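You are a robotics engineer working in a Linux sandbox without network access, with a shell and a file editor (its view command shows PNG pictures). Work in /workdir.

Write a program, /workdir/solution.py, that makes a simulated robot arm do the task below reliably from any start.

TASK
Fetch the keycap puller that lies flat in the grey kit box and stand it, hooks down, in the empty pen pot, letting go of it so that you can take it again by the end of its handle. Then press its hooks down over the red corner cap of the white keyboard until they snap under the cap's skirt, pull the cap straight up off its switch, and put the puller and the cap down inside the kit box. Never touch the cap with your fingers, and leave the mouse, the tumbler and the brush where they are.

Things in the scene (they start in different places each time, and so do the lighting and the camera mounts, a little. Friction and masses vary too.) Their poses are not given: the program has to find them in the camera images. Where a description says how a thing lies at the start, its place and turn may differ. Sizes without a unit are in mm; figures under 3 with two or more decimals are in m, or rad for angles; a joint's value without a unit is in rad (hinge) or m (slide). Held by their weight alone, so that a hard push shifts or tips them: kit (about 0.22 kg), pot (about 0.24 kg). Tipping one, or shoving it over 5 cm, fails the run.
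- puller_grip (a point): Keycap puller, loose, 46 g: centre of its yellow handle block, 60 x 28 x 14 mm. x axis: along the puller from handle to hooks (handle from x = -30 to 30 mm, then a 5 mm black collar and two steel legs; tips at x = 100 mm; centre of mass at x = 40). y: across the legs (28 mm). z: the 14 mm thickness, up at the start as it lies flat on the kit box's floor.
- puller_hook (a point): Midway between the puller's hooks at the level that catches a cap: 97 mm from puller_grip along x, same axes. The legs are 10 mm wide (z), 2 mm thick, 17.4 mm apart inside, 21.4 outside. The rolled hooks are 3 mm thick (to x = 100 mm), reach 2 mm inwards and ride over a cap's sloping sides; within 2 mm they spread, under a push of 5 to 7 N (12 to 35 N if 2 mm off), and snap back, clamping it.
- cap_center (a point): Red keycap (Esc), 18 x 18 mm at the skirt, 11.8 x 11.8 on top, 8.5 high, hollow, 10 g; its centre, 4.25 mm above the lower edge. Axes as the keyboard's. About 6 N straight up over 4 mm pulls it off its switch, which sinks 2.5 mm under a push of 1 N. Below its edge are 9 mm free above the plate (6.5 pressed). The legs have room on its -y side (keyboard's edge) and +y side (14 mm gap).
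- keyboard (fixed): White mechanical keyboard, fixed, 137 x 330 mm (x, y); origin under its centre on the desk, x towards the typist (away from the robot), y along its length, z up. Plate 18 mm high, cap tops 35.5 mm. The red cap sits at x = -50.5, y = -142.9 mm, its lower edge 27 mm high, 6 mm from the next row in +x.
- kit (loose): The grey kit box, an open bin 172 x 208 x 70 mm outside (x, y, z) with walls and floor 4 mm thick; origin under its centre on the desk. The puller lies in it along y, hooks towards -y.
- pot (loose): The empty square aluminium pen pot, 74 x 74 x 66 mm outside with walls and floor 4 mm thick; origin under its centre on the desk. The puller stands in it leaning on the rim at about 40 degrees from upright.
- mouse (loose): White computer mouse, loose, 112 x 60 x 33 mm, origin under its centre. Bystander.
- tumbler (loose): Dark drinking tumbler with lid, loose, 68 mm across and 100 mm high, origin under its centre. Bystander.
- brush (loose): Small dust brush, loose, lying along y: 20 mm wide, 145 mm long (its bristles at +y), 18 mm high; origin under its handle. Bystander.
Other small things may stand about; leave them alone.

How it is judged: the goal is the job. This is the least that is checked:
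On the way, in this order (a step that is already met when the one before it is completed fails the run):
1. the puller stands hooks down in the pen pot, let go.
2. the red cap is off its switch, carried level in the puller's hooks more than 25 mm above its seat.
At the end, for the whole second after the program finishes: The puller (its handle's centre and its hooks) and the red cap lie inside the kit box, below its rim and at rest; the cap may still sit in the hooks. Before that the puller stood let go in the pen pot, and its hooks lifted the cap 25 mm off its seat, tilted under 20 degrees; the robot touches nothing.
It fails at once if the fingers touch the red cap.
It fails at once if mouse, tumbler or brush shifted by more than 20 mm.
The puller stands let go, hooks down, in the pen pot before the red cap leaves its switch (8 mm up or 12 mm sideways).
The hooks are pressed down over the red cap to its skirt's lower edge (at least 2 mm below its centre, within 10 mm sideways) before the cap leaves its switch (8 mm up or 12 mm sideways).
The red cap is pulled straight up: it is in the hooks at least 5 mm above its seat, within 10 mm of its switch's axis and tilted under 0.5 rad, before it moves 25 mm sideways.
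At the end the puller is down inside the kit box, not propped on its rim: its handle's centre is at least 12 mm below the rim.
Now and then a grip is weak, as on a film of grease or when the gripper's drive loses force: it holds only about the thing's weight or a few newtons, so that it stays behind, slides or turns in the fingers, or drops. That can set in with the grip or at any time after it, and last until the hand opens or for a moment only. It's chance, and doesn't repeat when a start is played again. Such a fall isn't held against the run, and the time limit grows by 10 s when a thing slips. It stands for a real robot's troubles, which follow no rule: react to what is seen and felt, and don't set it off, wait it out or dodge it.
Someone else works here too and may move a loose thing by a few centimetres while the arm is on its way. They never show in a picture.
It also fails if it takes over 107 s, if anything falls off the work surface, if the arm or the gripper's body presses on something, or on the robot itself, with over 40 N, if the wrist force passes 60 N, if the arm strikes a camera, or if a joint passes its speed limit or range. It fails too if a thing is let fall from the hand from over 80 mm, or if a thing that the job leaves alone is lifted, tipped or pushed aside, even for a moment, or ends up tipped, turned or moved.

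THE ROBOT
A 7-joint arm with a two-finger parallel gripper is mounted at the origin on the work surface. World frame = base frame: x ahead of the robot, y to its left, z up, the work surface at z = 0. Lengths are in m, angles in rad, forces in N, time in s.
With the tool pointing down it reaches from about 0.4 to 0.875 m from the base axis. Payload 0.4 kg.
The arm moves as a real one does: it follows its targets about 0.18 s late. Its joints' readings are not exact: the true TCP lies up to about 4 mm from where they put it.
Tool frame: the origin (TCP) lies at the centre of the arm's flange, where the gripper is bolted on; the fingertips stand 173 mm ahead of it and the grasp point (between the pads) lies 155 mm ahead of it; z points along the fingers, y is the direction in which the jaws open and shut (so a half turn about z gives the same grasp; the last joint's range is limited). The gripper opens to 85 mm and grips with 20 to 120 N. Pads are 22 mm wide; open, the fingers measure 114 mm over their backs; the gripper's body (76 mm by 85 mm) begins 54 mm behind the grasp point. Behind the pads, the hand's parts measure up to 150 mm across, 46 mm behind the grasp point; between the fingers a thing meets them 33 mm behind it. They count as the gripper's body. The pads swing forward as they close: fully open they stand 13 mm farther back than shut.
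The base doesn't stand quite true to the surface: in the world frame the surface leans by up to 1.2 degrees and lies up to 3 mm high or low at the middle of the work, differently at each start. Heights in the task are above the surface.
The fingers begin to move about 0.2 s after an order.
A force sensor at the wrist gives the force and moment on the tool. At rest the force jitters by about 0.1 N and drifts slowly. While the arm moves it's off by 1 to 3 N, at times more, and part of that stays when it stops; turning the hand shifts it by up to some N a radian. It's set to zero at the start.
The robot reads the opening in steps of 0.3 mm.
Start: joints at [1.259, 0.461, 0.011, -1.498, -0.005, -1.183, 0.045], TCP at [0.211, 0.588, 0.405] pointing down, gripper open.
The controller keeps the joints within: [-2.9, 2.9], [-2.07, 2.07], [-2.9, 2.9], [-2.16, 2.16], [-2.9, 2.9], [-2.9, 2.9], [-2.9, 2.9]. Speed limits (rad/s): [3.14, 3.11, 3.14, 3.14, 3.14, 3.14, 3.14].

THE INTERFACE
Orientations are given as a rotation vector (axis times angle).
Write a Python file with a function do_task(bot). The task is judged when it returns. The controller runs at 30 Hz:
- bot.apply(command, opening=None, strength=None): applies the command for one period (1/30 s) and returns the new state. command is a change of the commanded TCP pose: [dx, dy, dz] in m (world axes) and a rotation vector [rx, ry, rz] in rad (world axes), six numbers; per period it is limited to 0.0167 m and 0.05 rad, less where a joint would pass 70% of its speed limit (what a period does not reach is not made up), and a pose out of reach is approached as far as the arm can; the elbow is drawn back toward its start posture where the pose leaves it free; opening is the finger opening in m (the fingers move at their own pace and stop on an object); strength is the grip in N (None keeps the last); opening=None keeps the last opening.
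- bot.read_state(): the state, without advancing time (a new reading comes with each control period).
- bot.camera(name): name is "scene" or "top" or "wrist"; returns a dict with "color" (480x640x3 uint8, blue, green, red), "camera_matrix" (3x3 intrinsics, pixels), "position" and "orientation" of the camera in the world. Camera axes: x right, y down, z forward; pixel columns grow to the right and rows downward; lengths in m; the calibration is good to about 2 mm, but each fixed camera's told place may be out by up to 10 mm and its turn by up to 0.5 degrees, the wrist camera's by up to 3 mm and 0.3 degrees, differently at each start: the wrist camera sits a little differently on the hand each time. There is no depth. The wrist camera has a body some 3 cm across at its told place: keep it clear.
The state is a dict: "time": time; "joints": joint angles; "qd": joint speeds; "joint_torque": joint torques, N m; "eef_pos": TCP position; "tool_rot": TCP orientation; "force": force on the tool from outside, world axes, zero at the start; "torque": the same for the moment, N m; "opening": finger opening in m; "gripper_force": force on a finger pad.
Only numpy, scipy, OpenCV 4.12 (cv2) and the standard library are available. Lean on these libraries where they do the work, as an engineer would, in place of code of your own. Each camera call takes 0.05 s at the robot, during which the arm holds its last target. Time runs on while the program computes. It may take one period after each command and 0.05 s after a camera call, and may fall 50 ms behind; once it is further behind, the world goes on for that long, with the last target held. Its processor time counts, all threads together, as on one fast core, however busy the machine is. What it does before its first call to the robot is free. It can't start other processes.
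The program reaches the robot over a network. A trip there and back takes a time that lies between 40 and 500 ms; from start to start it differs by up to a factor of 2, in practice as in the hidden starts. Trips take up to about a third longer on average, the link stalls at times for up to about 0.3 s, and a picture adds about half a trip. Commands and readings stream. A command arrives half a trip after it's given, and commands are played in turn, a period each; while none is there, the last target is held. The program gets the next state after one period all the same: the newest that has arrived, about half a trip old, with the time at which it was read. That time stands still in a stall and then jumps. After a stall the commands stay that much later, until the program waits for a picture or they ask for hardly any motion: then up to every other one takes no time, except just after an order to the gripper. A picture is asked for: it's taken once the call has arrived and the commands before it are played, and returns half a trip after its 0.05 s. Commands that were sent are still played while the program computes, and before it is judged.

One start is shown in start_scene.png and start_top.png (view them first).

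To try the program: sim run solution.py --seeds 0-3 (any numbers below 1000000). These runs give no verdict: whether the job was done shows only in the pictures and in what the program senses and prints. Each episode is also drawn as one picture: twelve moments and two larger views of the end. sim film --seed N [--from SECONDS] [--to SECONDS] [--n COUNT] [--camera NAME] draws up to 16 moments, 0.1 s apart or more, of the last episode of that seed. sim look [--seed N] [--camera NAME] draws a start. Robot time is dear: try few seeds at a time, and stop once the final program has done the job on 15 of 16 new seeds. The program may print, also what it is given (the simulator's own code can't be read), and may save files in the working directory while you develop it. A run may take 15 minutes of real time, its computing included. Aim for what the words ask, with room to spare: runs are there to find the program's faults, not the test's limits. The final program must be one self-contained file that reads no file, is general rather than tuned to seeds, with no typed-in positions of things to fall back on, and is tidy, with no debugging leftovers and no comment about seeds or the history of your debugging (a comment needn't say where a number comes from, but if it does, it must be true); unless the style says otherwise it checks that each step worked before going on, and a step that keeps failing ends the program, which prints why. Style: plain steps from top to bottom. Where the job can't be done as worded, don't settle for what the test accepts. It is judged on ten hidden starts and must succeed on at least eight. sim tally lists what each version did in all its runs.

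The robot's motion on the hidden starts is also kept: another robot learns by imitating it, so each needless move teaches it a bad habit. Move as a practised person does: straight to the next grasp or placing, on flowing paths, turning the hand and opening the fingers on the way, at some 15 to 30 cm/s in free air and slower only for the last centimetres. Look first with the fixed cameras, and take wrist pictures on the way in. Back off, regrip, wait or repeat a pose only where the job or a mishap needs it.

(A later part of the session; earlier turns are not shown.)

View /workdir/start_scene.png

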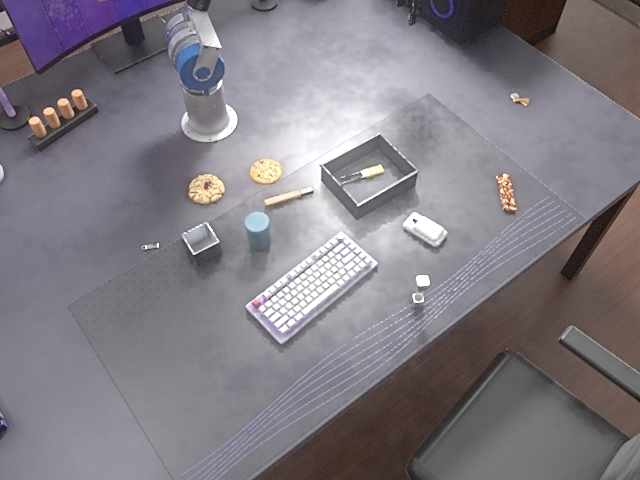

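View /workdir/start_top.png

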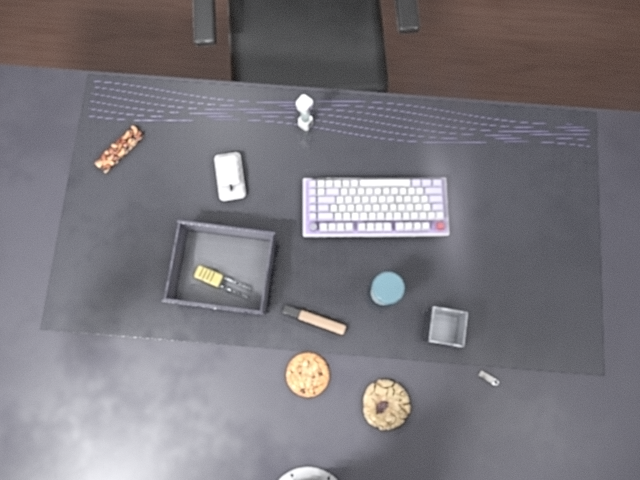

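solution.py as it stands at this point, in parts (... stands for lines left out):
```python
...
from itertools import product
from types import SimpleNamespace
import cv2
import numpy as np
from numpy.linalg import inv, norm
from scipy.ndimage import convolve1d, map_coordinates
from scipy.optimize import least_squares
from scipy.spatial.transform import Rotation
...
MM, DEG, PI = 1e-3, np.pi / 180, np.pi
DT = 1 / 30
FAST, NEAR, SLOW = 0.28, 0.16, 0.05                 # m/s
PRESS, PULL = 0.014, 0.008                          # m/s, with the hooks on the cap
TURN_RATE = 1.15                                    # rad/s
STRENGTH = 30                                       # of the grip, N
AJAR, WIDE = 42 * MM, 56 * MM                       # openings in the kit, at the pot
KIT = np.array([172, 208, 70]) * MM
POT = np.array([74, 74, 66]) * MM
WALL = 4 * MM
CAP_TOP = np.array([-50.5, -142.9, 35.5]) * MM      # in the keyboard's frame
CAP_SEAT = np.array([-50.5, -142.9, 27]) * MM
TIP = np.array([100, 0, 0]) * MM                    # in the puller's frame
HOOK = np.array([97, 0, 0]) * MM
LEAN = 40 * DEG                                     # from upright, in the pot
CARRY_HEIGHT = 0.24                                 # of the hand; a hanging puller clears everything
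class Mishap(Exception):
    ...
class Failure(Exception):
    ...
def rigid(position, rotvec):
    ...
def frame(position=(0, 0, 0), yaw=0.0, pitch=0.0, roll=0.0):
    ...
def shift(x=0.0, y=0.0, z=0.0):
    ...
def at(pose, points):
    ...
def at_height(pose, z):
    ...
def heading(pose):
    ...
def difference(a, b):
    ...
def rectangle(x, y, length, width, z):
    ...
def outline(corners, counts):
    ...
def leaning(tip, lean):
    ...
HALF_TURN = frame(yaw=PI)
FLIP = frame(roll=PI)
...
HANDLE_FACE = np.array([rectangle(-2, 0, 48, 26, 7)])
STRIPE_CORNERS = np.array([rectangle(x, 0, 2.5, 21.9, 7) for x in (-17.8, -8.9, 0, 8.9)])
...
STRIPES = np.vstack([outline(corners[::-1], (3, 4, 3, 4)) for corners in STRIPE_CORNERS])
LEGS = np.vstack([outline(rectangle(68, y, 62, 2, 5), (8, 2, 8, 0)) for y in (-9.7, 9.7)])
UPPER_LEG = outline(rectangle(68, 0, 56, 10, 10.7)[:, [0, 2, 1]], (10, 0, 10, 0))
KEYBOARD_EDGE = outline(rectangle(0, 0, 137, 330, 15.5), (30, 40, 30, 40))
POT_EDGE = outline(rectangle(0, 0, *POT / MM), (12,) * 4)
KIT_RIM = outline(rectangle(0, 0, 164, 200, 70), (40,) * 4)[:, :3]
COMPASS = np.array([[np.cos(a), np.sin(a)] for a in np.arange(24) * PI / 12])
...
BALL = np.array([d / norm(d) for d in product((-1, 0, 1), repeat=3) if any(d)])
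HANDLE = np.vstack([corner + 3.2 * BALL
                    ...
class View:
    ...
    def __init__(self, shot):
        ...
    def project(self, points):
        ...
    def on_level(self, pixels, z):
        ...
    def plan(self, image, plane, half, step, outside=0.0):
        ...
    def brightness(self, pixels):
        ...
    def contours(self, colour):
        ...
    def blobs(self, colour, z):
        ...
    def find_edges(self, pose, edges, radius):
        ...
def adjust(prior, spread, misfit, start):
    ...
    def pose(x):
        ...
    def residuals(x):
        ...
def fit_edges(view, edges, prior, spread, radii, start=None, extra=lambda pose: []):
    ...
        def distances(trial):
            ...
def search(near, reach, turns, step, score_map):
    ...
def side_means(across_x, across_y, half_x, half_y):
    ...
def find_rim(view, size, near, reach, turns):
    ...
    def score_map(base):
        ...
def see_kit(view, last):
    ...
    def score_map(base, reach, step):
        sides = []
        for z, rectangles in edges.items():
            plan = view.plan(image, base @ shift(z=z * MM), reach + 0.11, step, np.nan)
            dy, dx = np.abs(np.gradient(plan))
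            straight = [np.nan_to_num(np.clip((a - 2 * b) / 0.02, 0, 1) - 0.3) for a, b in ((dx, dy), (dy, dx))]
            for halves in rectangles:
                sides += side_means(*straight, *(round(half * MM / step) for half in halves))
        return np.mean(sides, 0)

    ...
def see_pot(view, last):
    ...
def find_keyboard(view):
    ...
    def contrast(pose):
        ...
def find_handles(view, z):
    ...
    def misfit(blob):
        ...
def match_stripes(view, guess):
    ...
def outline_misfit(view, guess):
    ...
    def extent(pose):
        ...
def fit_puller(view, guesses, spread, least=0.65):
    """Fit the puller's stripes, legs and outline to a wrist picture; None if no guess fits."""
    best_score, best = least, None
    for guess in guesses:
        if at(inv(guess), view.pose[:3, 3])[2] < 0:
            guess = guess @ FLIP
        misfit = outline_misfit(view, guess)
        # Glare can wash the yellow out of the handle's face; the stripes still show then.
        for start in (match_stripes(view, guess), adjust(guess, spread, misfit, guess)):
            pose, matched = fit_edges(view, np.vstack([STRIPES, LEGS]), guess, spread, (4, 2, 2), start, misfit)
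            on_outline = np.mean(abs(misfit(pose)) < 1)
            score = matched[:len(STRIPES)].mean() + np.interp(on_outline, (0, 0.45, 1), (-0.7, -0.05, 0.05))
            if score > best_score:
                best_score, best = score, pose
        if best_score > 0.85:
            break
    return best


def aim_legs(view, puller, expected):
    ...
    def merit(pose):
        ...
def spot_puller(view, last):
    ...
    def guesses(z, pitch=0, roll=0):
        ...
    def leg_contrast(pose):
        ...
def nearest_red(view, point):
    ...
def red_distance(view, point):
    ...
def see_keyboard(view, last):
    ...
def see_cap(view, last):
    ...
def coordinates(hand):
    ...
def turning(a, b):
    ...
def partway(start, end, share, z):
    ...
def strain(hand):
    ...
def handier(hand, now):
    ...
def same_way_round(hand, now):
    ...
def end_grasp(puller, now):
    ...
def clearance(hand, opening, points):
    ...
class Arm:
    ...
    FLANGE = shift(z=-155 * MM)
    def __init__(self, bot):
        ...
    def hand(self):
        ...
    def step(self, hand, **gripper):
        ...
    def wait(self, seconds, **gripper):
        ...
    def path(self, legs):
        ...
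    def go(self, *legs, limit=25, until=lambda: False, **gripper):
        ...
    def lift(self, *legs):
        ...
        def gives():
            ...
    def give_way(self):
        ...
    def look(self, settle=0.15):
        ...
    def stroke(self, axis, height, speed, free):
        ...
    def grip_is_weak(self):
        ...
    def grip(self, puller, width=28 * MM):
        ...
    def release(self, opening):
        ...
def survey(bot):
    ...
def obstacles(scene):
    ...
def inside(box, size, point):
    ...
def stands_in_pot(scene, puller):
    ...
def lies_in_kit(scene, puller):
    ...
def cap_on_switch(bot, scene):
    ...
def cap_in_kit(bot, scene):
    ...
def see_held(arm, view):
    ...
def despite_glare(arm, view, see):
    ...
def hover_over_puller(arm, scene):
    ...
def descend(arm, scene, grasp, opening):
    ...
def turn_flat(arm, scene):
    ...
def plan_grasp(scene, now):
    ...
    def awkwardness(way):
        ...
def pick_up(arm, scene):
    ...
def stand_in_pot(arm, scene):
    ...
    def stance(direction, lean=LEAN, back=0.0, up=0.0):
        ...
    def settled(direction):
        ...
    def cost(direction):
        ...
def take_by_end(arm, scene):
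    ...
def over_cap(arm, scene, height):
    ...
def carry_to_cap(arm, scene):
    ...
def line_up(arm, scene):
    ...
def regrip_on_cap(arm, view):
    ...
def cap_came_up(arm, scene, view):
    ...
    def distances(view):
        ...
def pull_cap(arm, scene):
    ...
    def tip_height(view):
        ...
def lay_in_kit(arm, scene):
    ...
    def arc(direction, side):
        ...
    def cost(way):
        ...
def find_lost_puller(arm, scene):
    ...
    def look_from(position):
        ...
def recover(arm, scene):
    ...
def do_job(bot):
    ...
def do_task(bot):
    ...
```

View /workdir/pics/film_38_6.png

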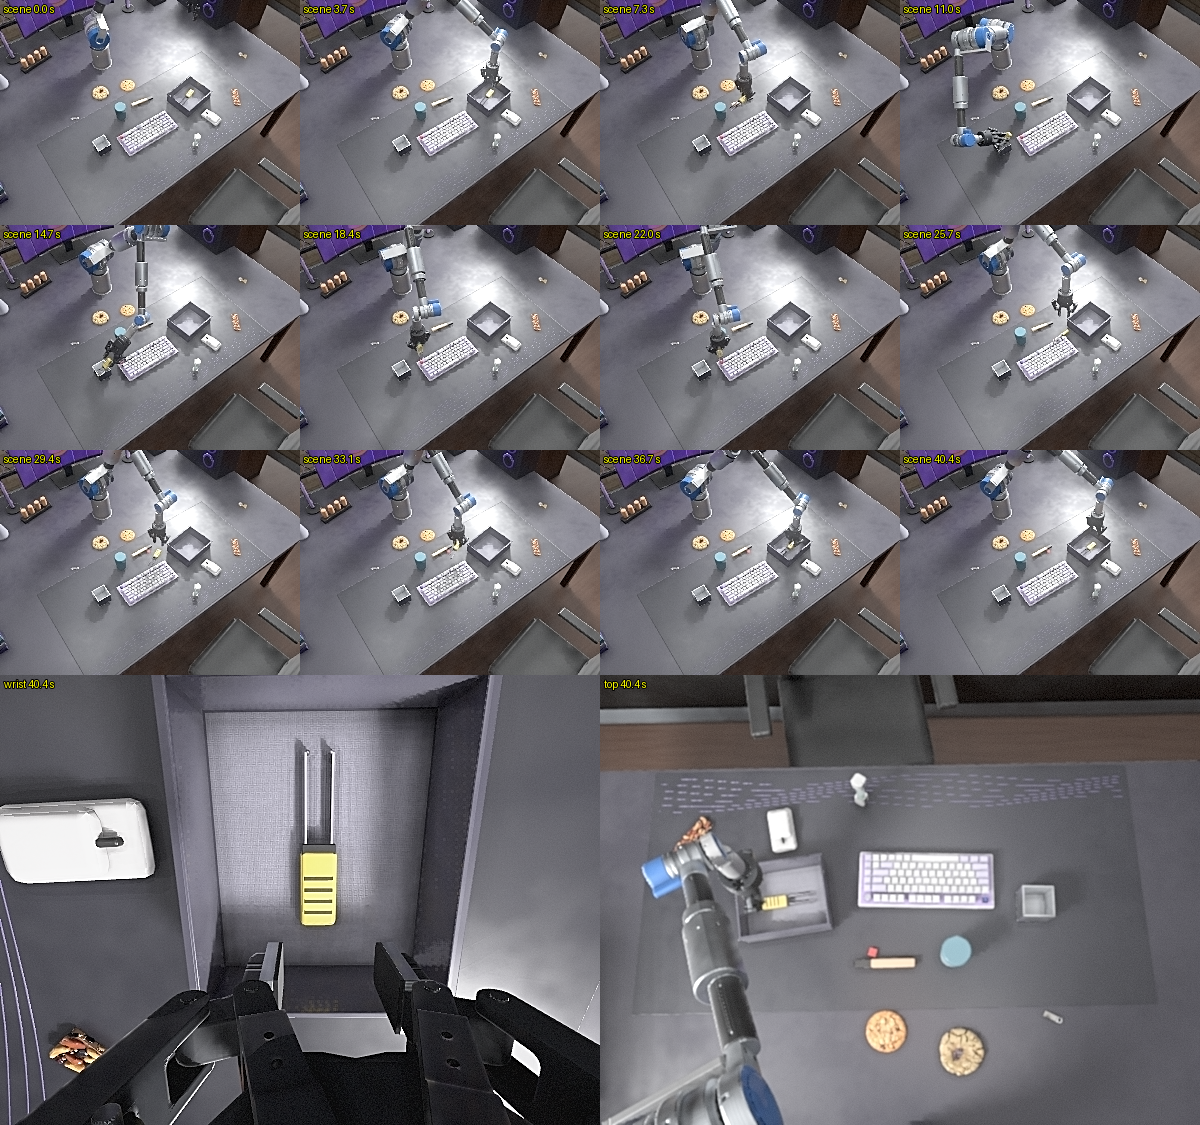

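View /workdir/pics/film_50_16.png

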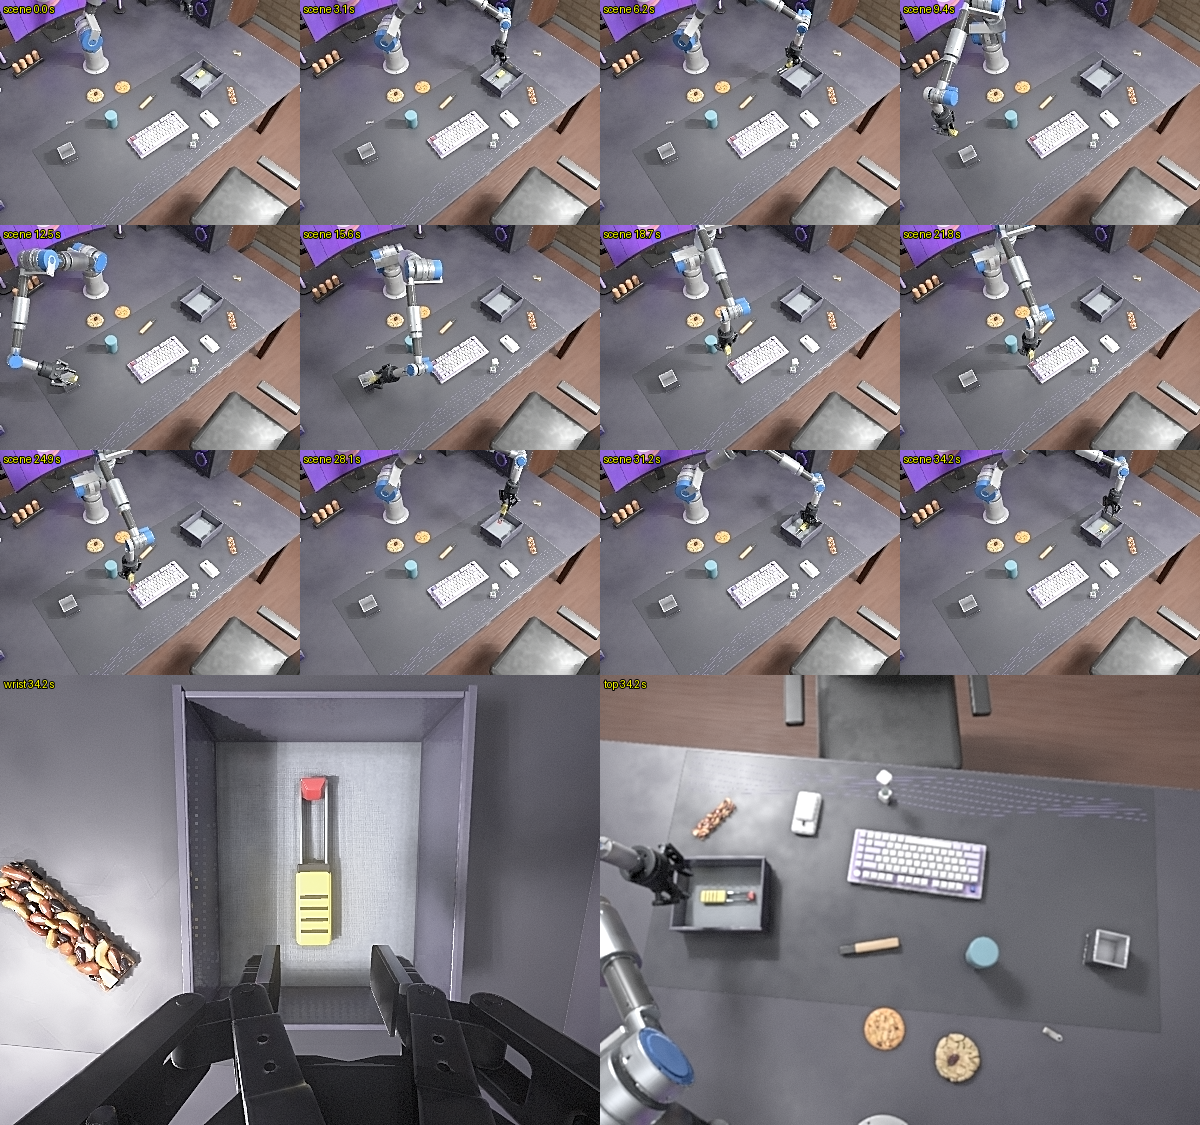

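```bash
cd /workdir && python3 - <<'E'
s=open('solution.py').read()
a='''            straight = [np.nan_to_num(np.clip((a - 2 * b) / 0.02, 0, 1) - 0.3) for a, b in ((dx, dy), (dy, dx))]
'''
b='''            straight = [np.nan_to_num(np.clip((a - 2 * b) / 0.02, 0, 1) - 0.3)
                        for a, b in ((dx, dy), (dy, dx))]
'''
assert a in s; s=s.replace(a,b)
a='''            pose, matched = fit_edges(view, np.vstack([STRIPES, LEGS]), guess, spread, (4, 2, 2), start, misfit)
'''
b='''            pose, matched = fit_edges(view, edges, guess, spread, (4, 2, 2), start, misfit)
'''
assert a in s; s=s.replace(a,b)
a='''    best_score, best = least, None
'''
b='''    edges = np.vstack([STRIPES, LEGS])
    best_score, best = least, None
'''
assert a in s; s=s.replace(a,b)
open('solution.py','w').write(s)
import ast,re
t=ast.parse(s)
names=[n.name for n in ast.walk(t) if isinstance(n,(ast.FunctionDef,ast.ClassDef))]+[x.id for n in ast.walk(t) if isinstance(n,ast.Assign) for tt in n.targets for x in ast.walk(tt) if isinstance(x,ast.Name)]
print('unused:',[n for n in set(names) if len(re.findall(r'\b%s\b'%n,s))<2])
E
md5sum solution.py; sim run solution.py --seeds 100-103 | tee d/final_a.txt | cut -c1-260
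```

```text
unused: ['do_task']
5e0be2c566dd1d765d235b3ea5ecdb8e  solution.py
seed 100: ran (42.18 s, 0.91 s of it while the program computed)
  peaks (forces smoothed over 0.04 s; joint_speed as a share of its limit): {'wrist_N': 13.2, 'joint_speed': 0.47}
  printed:
    Mishap: the puller does not sit firmly in the fingers.
    Done: the puller and the red cap lie in the kit box.
seed 101: ran (33.57 s, 0.73 s of it while the program computed)
  peaks (forces smoothed over 0.04 s; joint_speed as a share of its limit): {'wrist_N': 5.2, 'joint_speed': 0.44}
  printed:
    Done: the puller and the red cap lie in the kit box.
seed 102: ran (34.93 s, 0.73 s of it while the program computed)
  peaks (forces smoothed over 0.04 s; joint_speed as a share of its limit): {'wrist_N': 8.04, 'joint_speed': 0.37}; upsets: ['pot was moved 26 mm at 8.2 s']
  printed:
    The grip is weak: gripping again.
    Done: the puller and the red cap lie in the kit box.
seed 103: ran (32.69 s, 0.78 s of it while the program computed)
  peaks (forces smoothed over 0.04 s; joint_speed as a share of its limit): {'wrist_N': 11.32, 'joint_speed': 0.4}; upsets: ['pot was moved 18 mm at 7.9 s']
  printed:
    Done: the puller and the red cap lie in the kit box.
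seed 100 drawn, picture: /workdir/pics/film_55_100.png
seed 101 drawn, picture: /workdir/pics/film_55_101.png
seed 102 drawn, picture: /workdir/pics/film_55_102.png
seed 103 drawn, picture: /workdir/pics/film_55_103.png
4 run
```

View /workdir/pics/film_55_100.png

```bash
cd /workdir && sim film --seed 100 --from 12 --to 27 --n 16 --camera wrist
```

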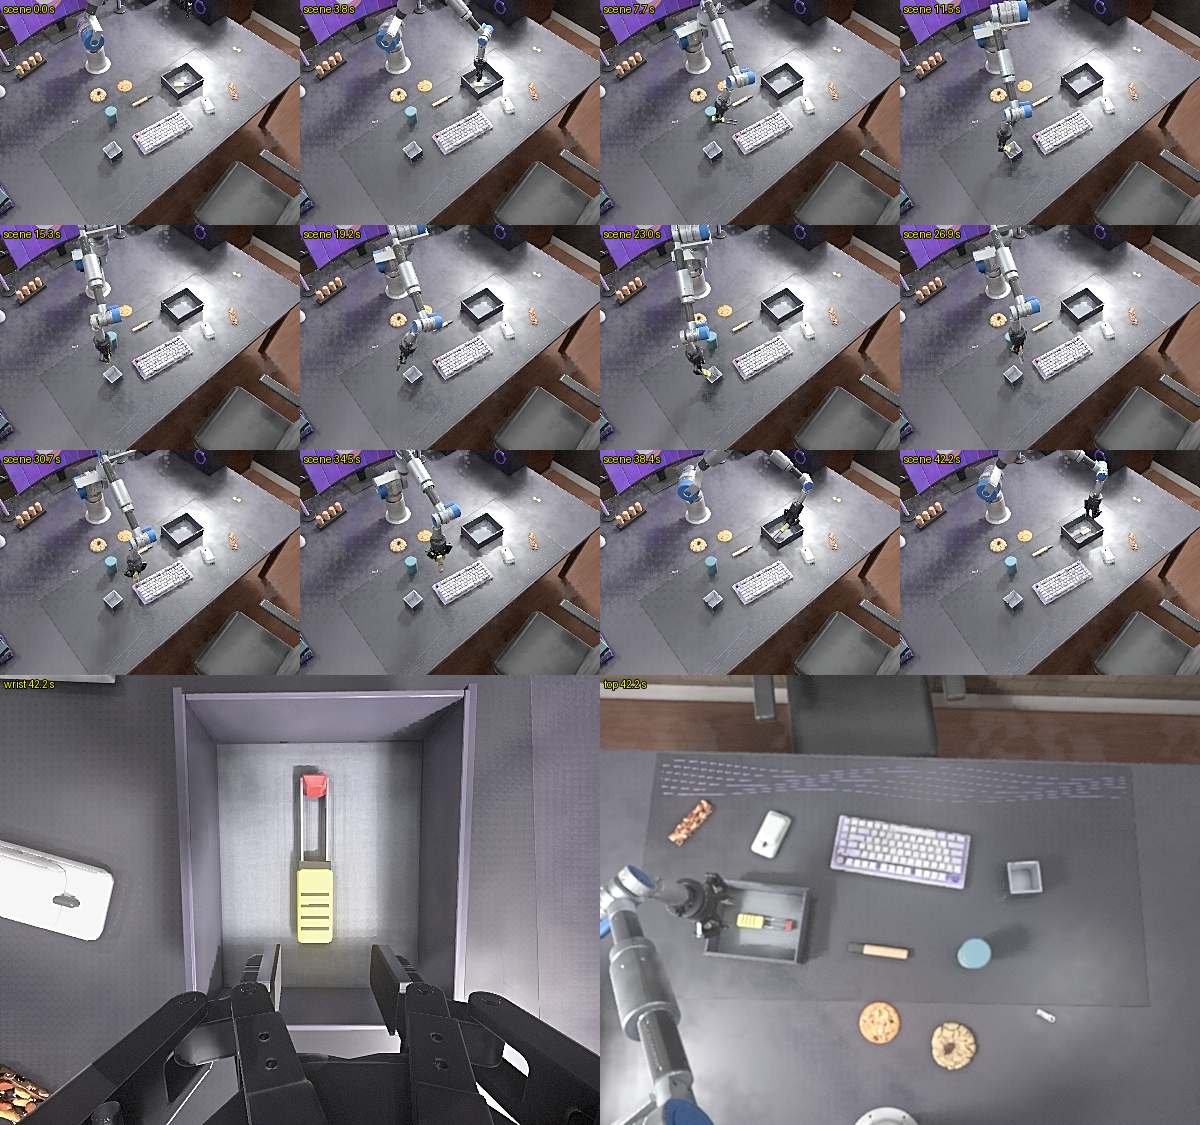

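```text
picture: /workdir/pics/part_0_100.png
```

View /workdir/pics/part_0_100.png

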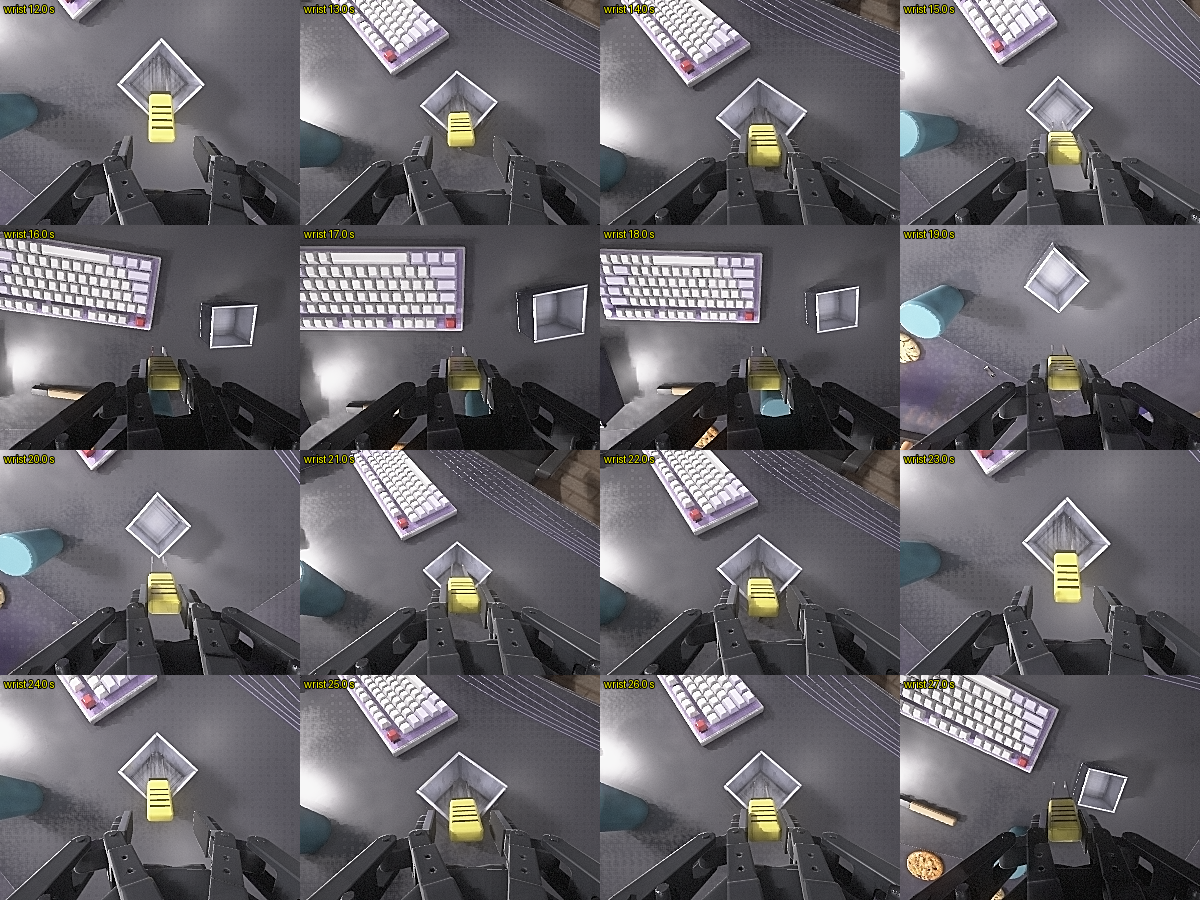

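```bash
cd /workdir && sim run solution.py --seeds 104-107 | tee d/final_b.txt | sed 's/peaks (forces smoothed over 0.04 s; joint_speed as a share of its limit)//' | cut -c1-260
```

```text
seed 104: ran (32.68 s, 0.7 s of it while the program computed)
  : {'wrist_N': 12.26, 'joint_speed': 0.46}
  printed:
    Done: the puller and the red cap lie in the kit box.
seed 105: ran (46.81 s, 1.27 s of it while the program computed)
  : {'wrist_N': 17.71, 'joint_speed': 0.63}; upsets: ['pot was moved 29 mm at 9.0 s']
  printed:
    Mishap: the puller does not stand where it was left.
    The grip is weak: gripping again.
    The grip is weak: gripping again.
    Done: the puller and the red cap lie in the kit box.
seed 106: ran (32.92 s, 0.83 s of it while the program computed)
  : {'wrist_N': 11.38, 'joint_speed': 0.4}
  printed:
    Done: the puller and the red cap lie in the kit box.
seed 107: ran (31.99 s, 0.82 s of it while the program computed)
  : {'wrist_N': 6.22, 'joint_speed': 0.51}
  printed:
    Done: the puller and the red cap lie in the kit box.
seed 104 drawn, picture: /workdir/pics/film_59_104.png
seed 105 drawn, picture: /workdir/pics/film_59_105.png
seed 106 drawn, picture: /workdir/pics/film_59_106.png
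seed 107 drawn, picture: /workdir/pics/film_59_107.png
4 run
```

```bash
cd /workdir && sim film --seed 105 --from 8 --to 15.5 --n 16 --camera wrist; sim film --seed 105 --from 15 --to 33 --n 16 --camera wrist; sim tally | tail -2
```

View /workdir/pics/film_59_105.png

```text
picture: /workdir/pics/part_1_105.png
picture: /workdir/pics/part_2_105.png
version 17, dev.py: 3 runs, on seeds 14,16-17; peak wrist force 13 N, highest fall 12 mm, largest shift of a thing to be left alone 0 mm
version 18, solution.py as it stands: 8 runs, on seeds 100-107; peak wrist force 18 N, highest fall 9 mm, largest shift of a thing to be left alone 0 mm
```

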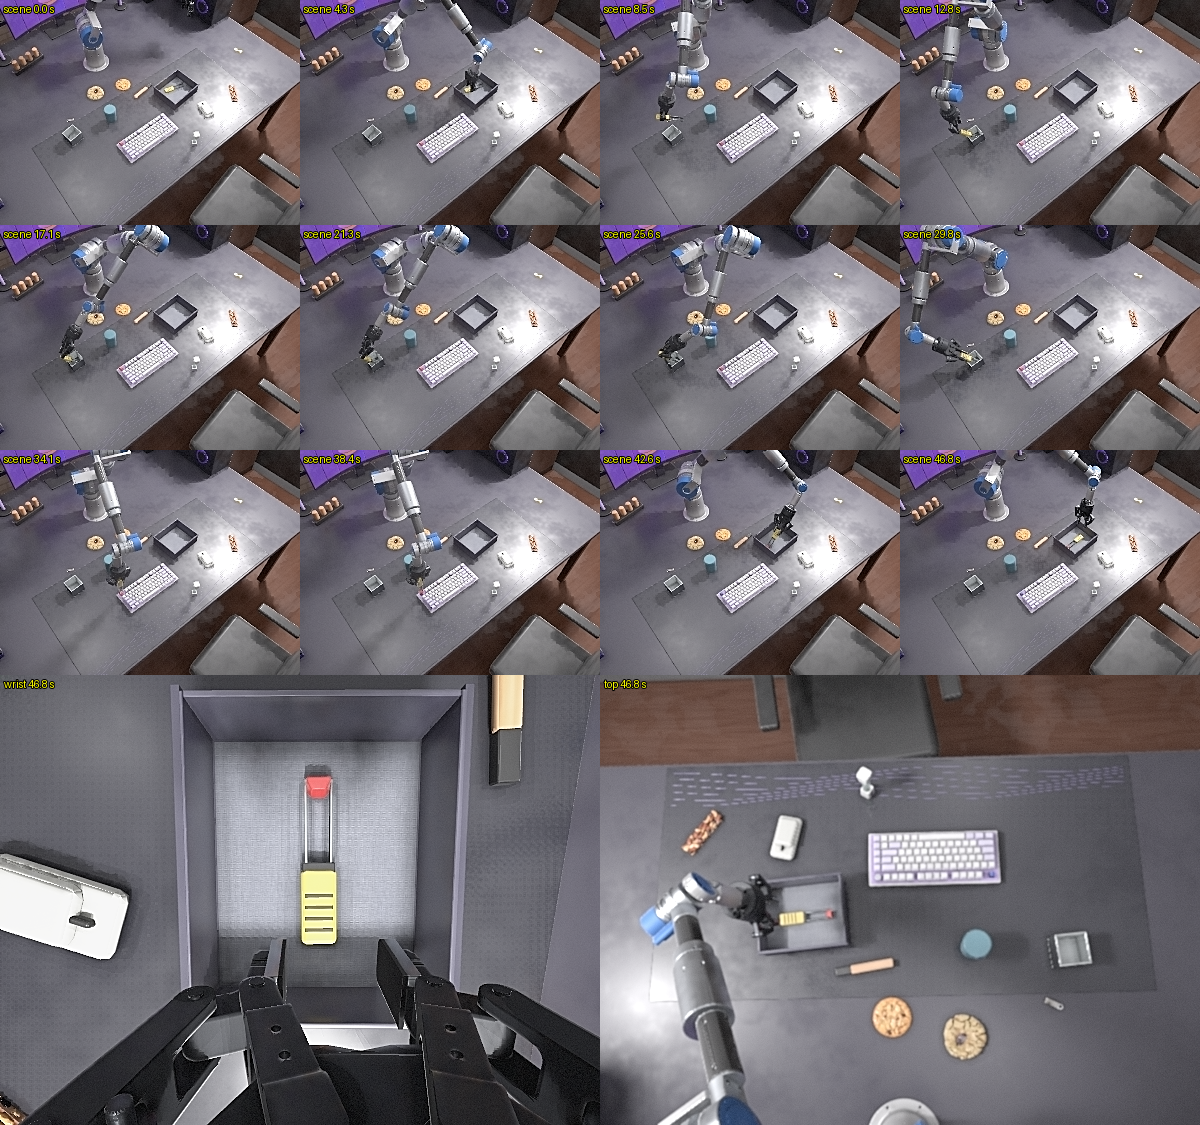

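View /workdir/pics/part_1_105.png

View /workdir/pics/part_2_105.png

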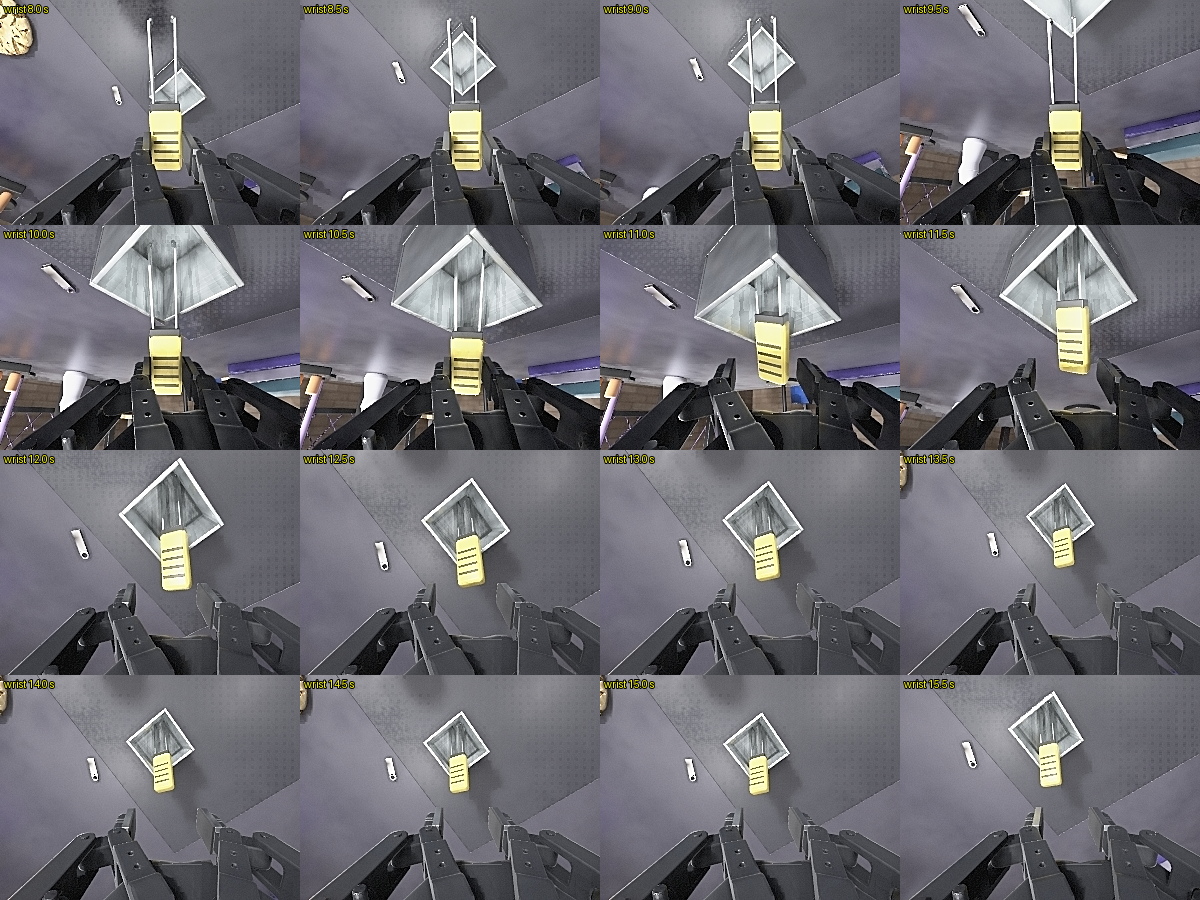

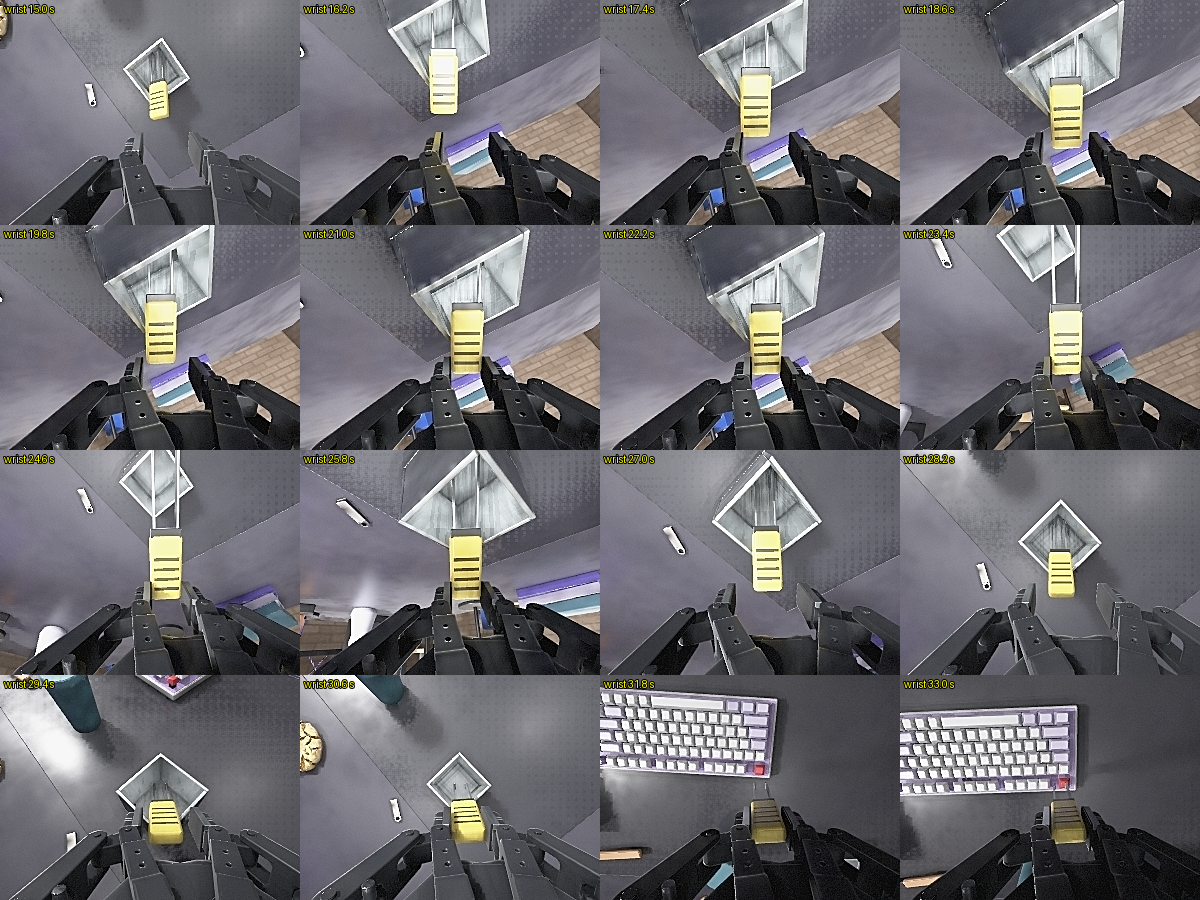

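```bash
cd /workdir && cat > t20.py <<'E'
import pickle,numpy as np,cv2
from solution import *
np.set_printoptions(suppress=True,precision=0)
ims=[]
for s in (3,8,13,16,17,14):
    log,pics,fits=pickle.load(open(f'd/run_{s}.pkl','rb'))
    pots=[f for f in fits if len(f[1])==len(POT_EDGE)]
    i,pot=pots[0][0],pots[0][3]
    st=pics[i][3]; hand=rigid(st['eef_pos'],st['tool_rot'])@shift(z=.155)
    print(s,'look t %.1f'%st['time'],'hand-pot',(hand-pot)[:3,3]*1e3, 'cam in hand',at(inv(hand),pics[i][2]['position'])*1e3, np.degrees(difference(hand,View(pics[i][2]).pose)[3:]))
    v=View(pics[i+1][2])
    try:
        p2=see_pot(v,pot); print('   next picture: pot diff',difference(pot,p2)*np.repeat([1e3,57.3],3))
    except Mishap as m: print('   ',m)
    ims.append(np.vstack([cv2.resize(pics[k][2]['color'],(320,240)) for k in (i,i+1)]))
print(v.matrix)
cv2.imwrite('m.png',np.hstack(ims))
E
python3 t20.py
```

View /workdir/m.png

```text
3 look t 8.8 hand-pot [ 16.  17. 237.] cam in hand [  67.  -13. -125.] [-12. -12.  89.]
    the pot is not where it was seen
8 look t 9.6 hand-pot [-26. -32. 231.] cam in hand [  68.  -14. -124.] [-12. -12.  90.]
    the pot is not where it was seen
13 look t 8.8 hand-pot [ -6.  14. 232.] cam in hand [  67.  -15. -124.] [-12. -12.  89.]
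    the pot is not where it was seen
16 look t 9.8 hand-pot [-55. -24. 225.] cam in hand [  66.  -15. -124.] [-12. -12.  90.]
    the pot is not where it was seen
17 look t 8.5 hand-pot [-36.  -4. 234.] cam in hand [  66.  -15. -124.] [-12. -12.  90.]
   next picture: pot diff [-1. -0.  1. -0.  0. -0.]
14 look t 8.6 hand-pot [-19.  -3. 228.] cam in hand [  65.  -15. -124.] [-12. -12.  90.]
   next picture: pot diff [-0. -0. -0.  0.  0.  0.]
[[355.   0. 323.]
 [  0. 355. 237.]
 [  0.   0.   1.]]
```

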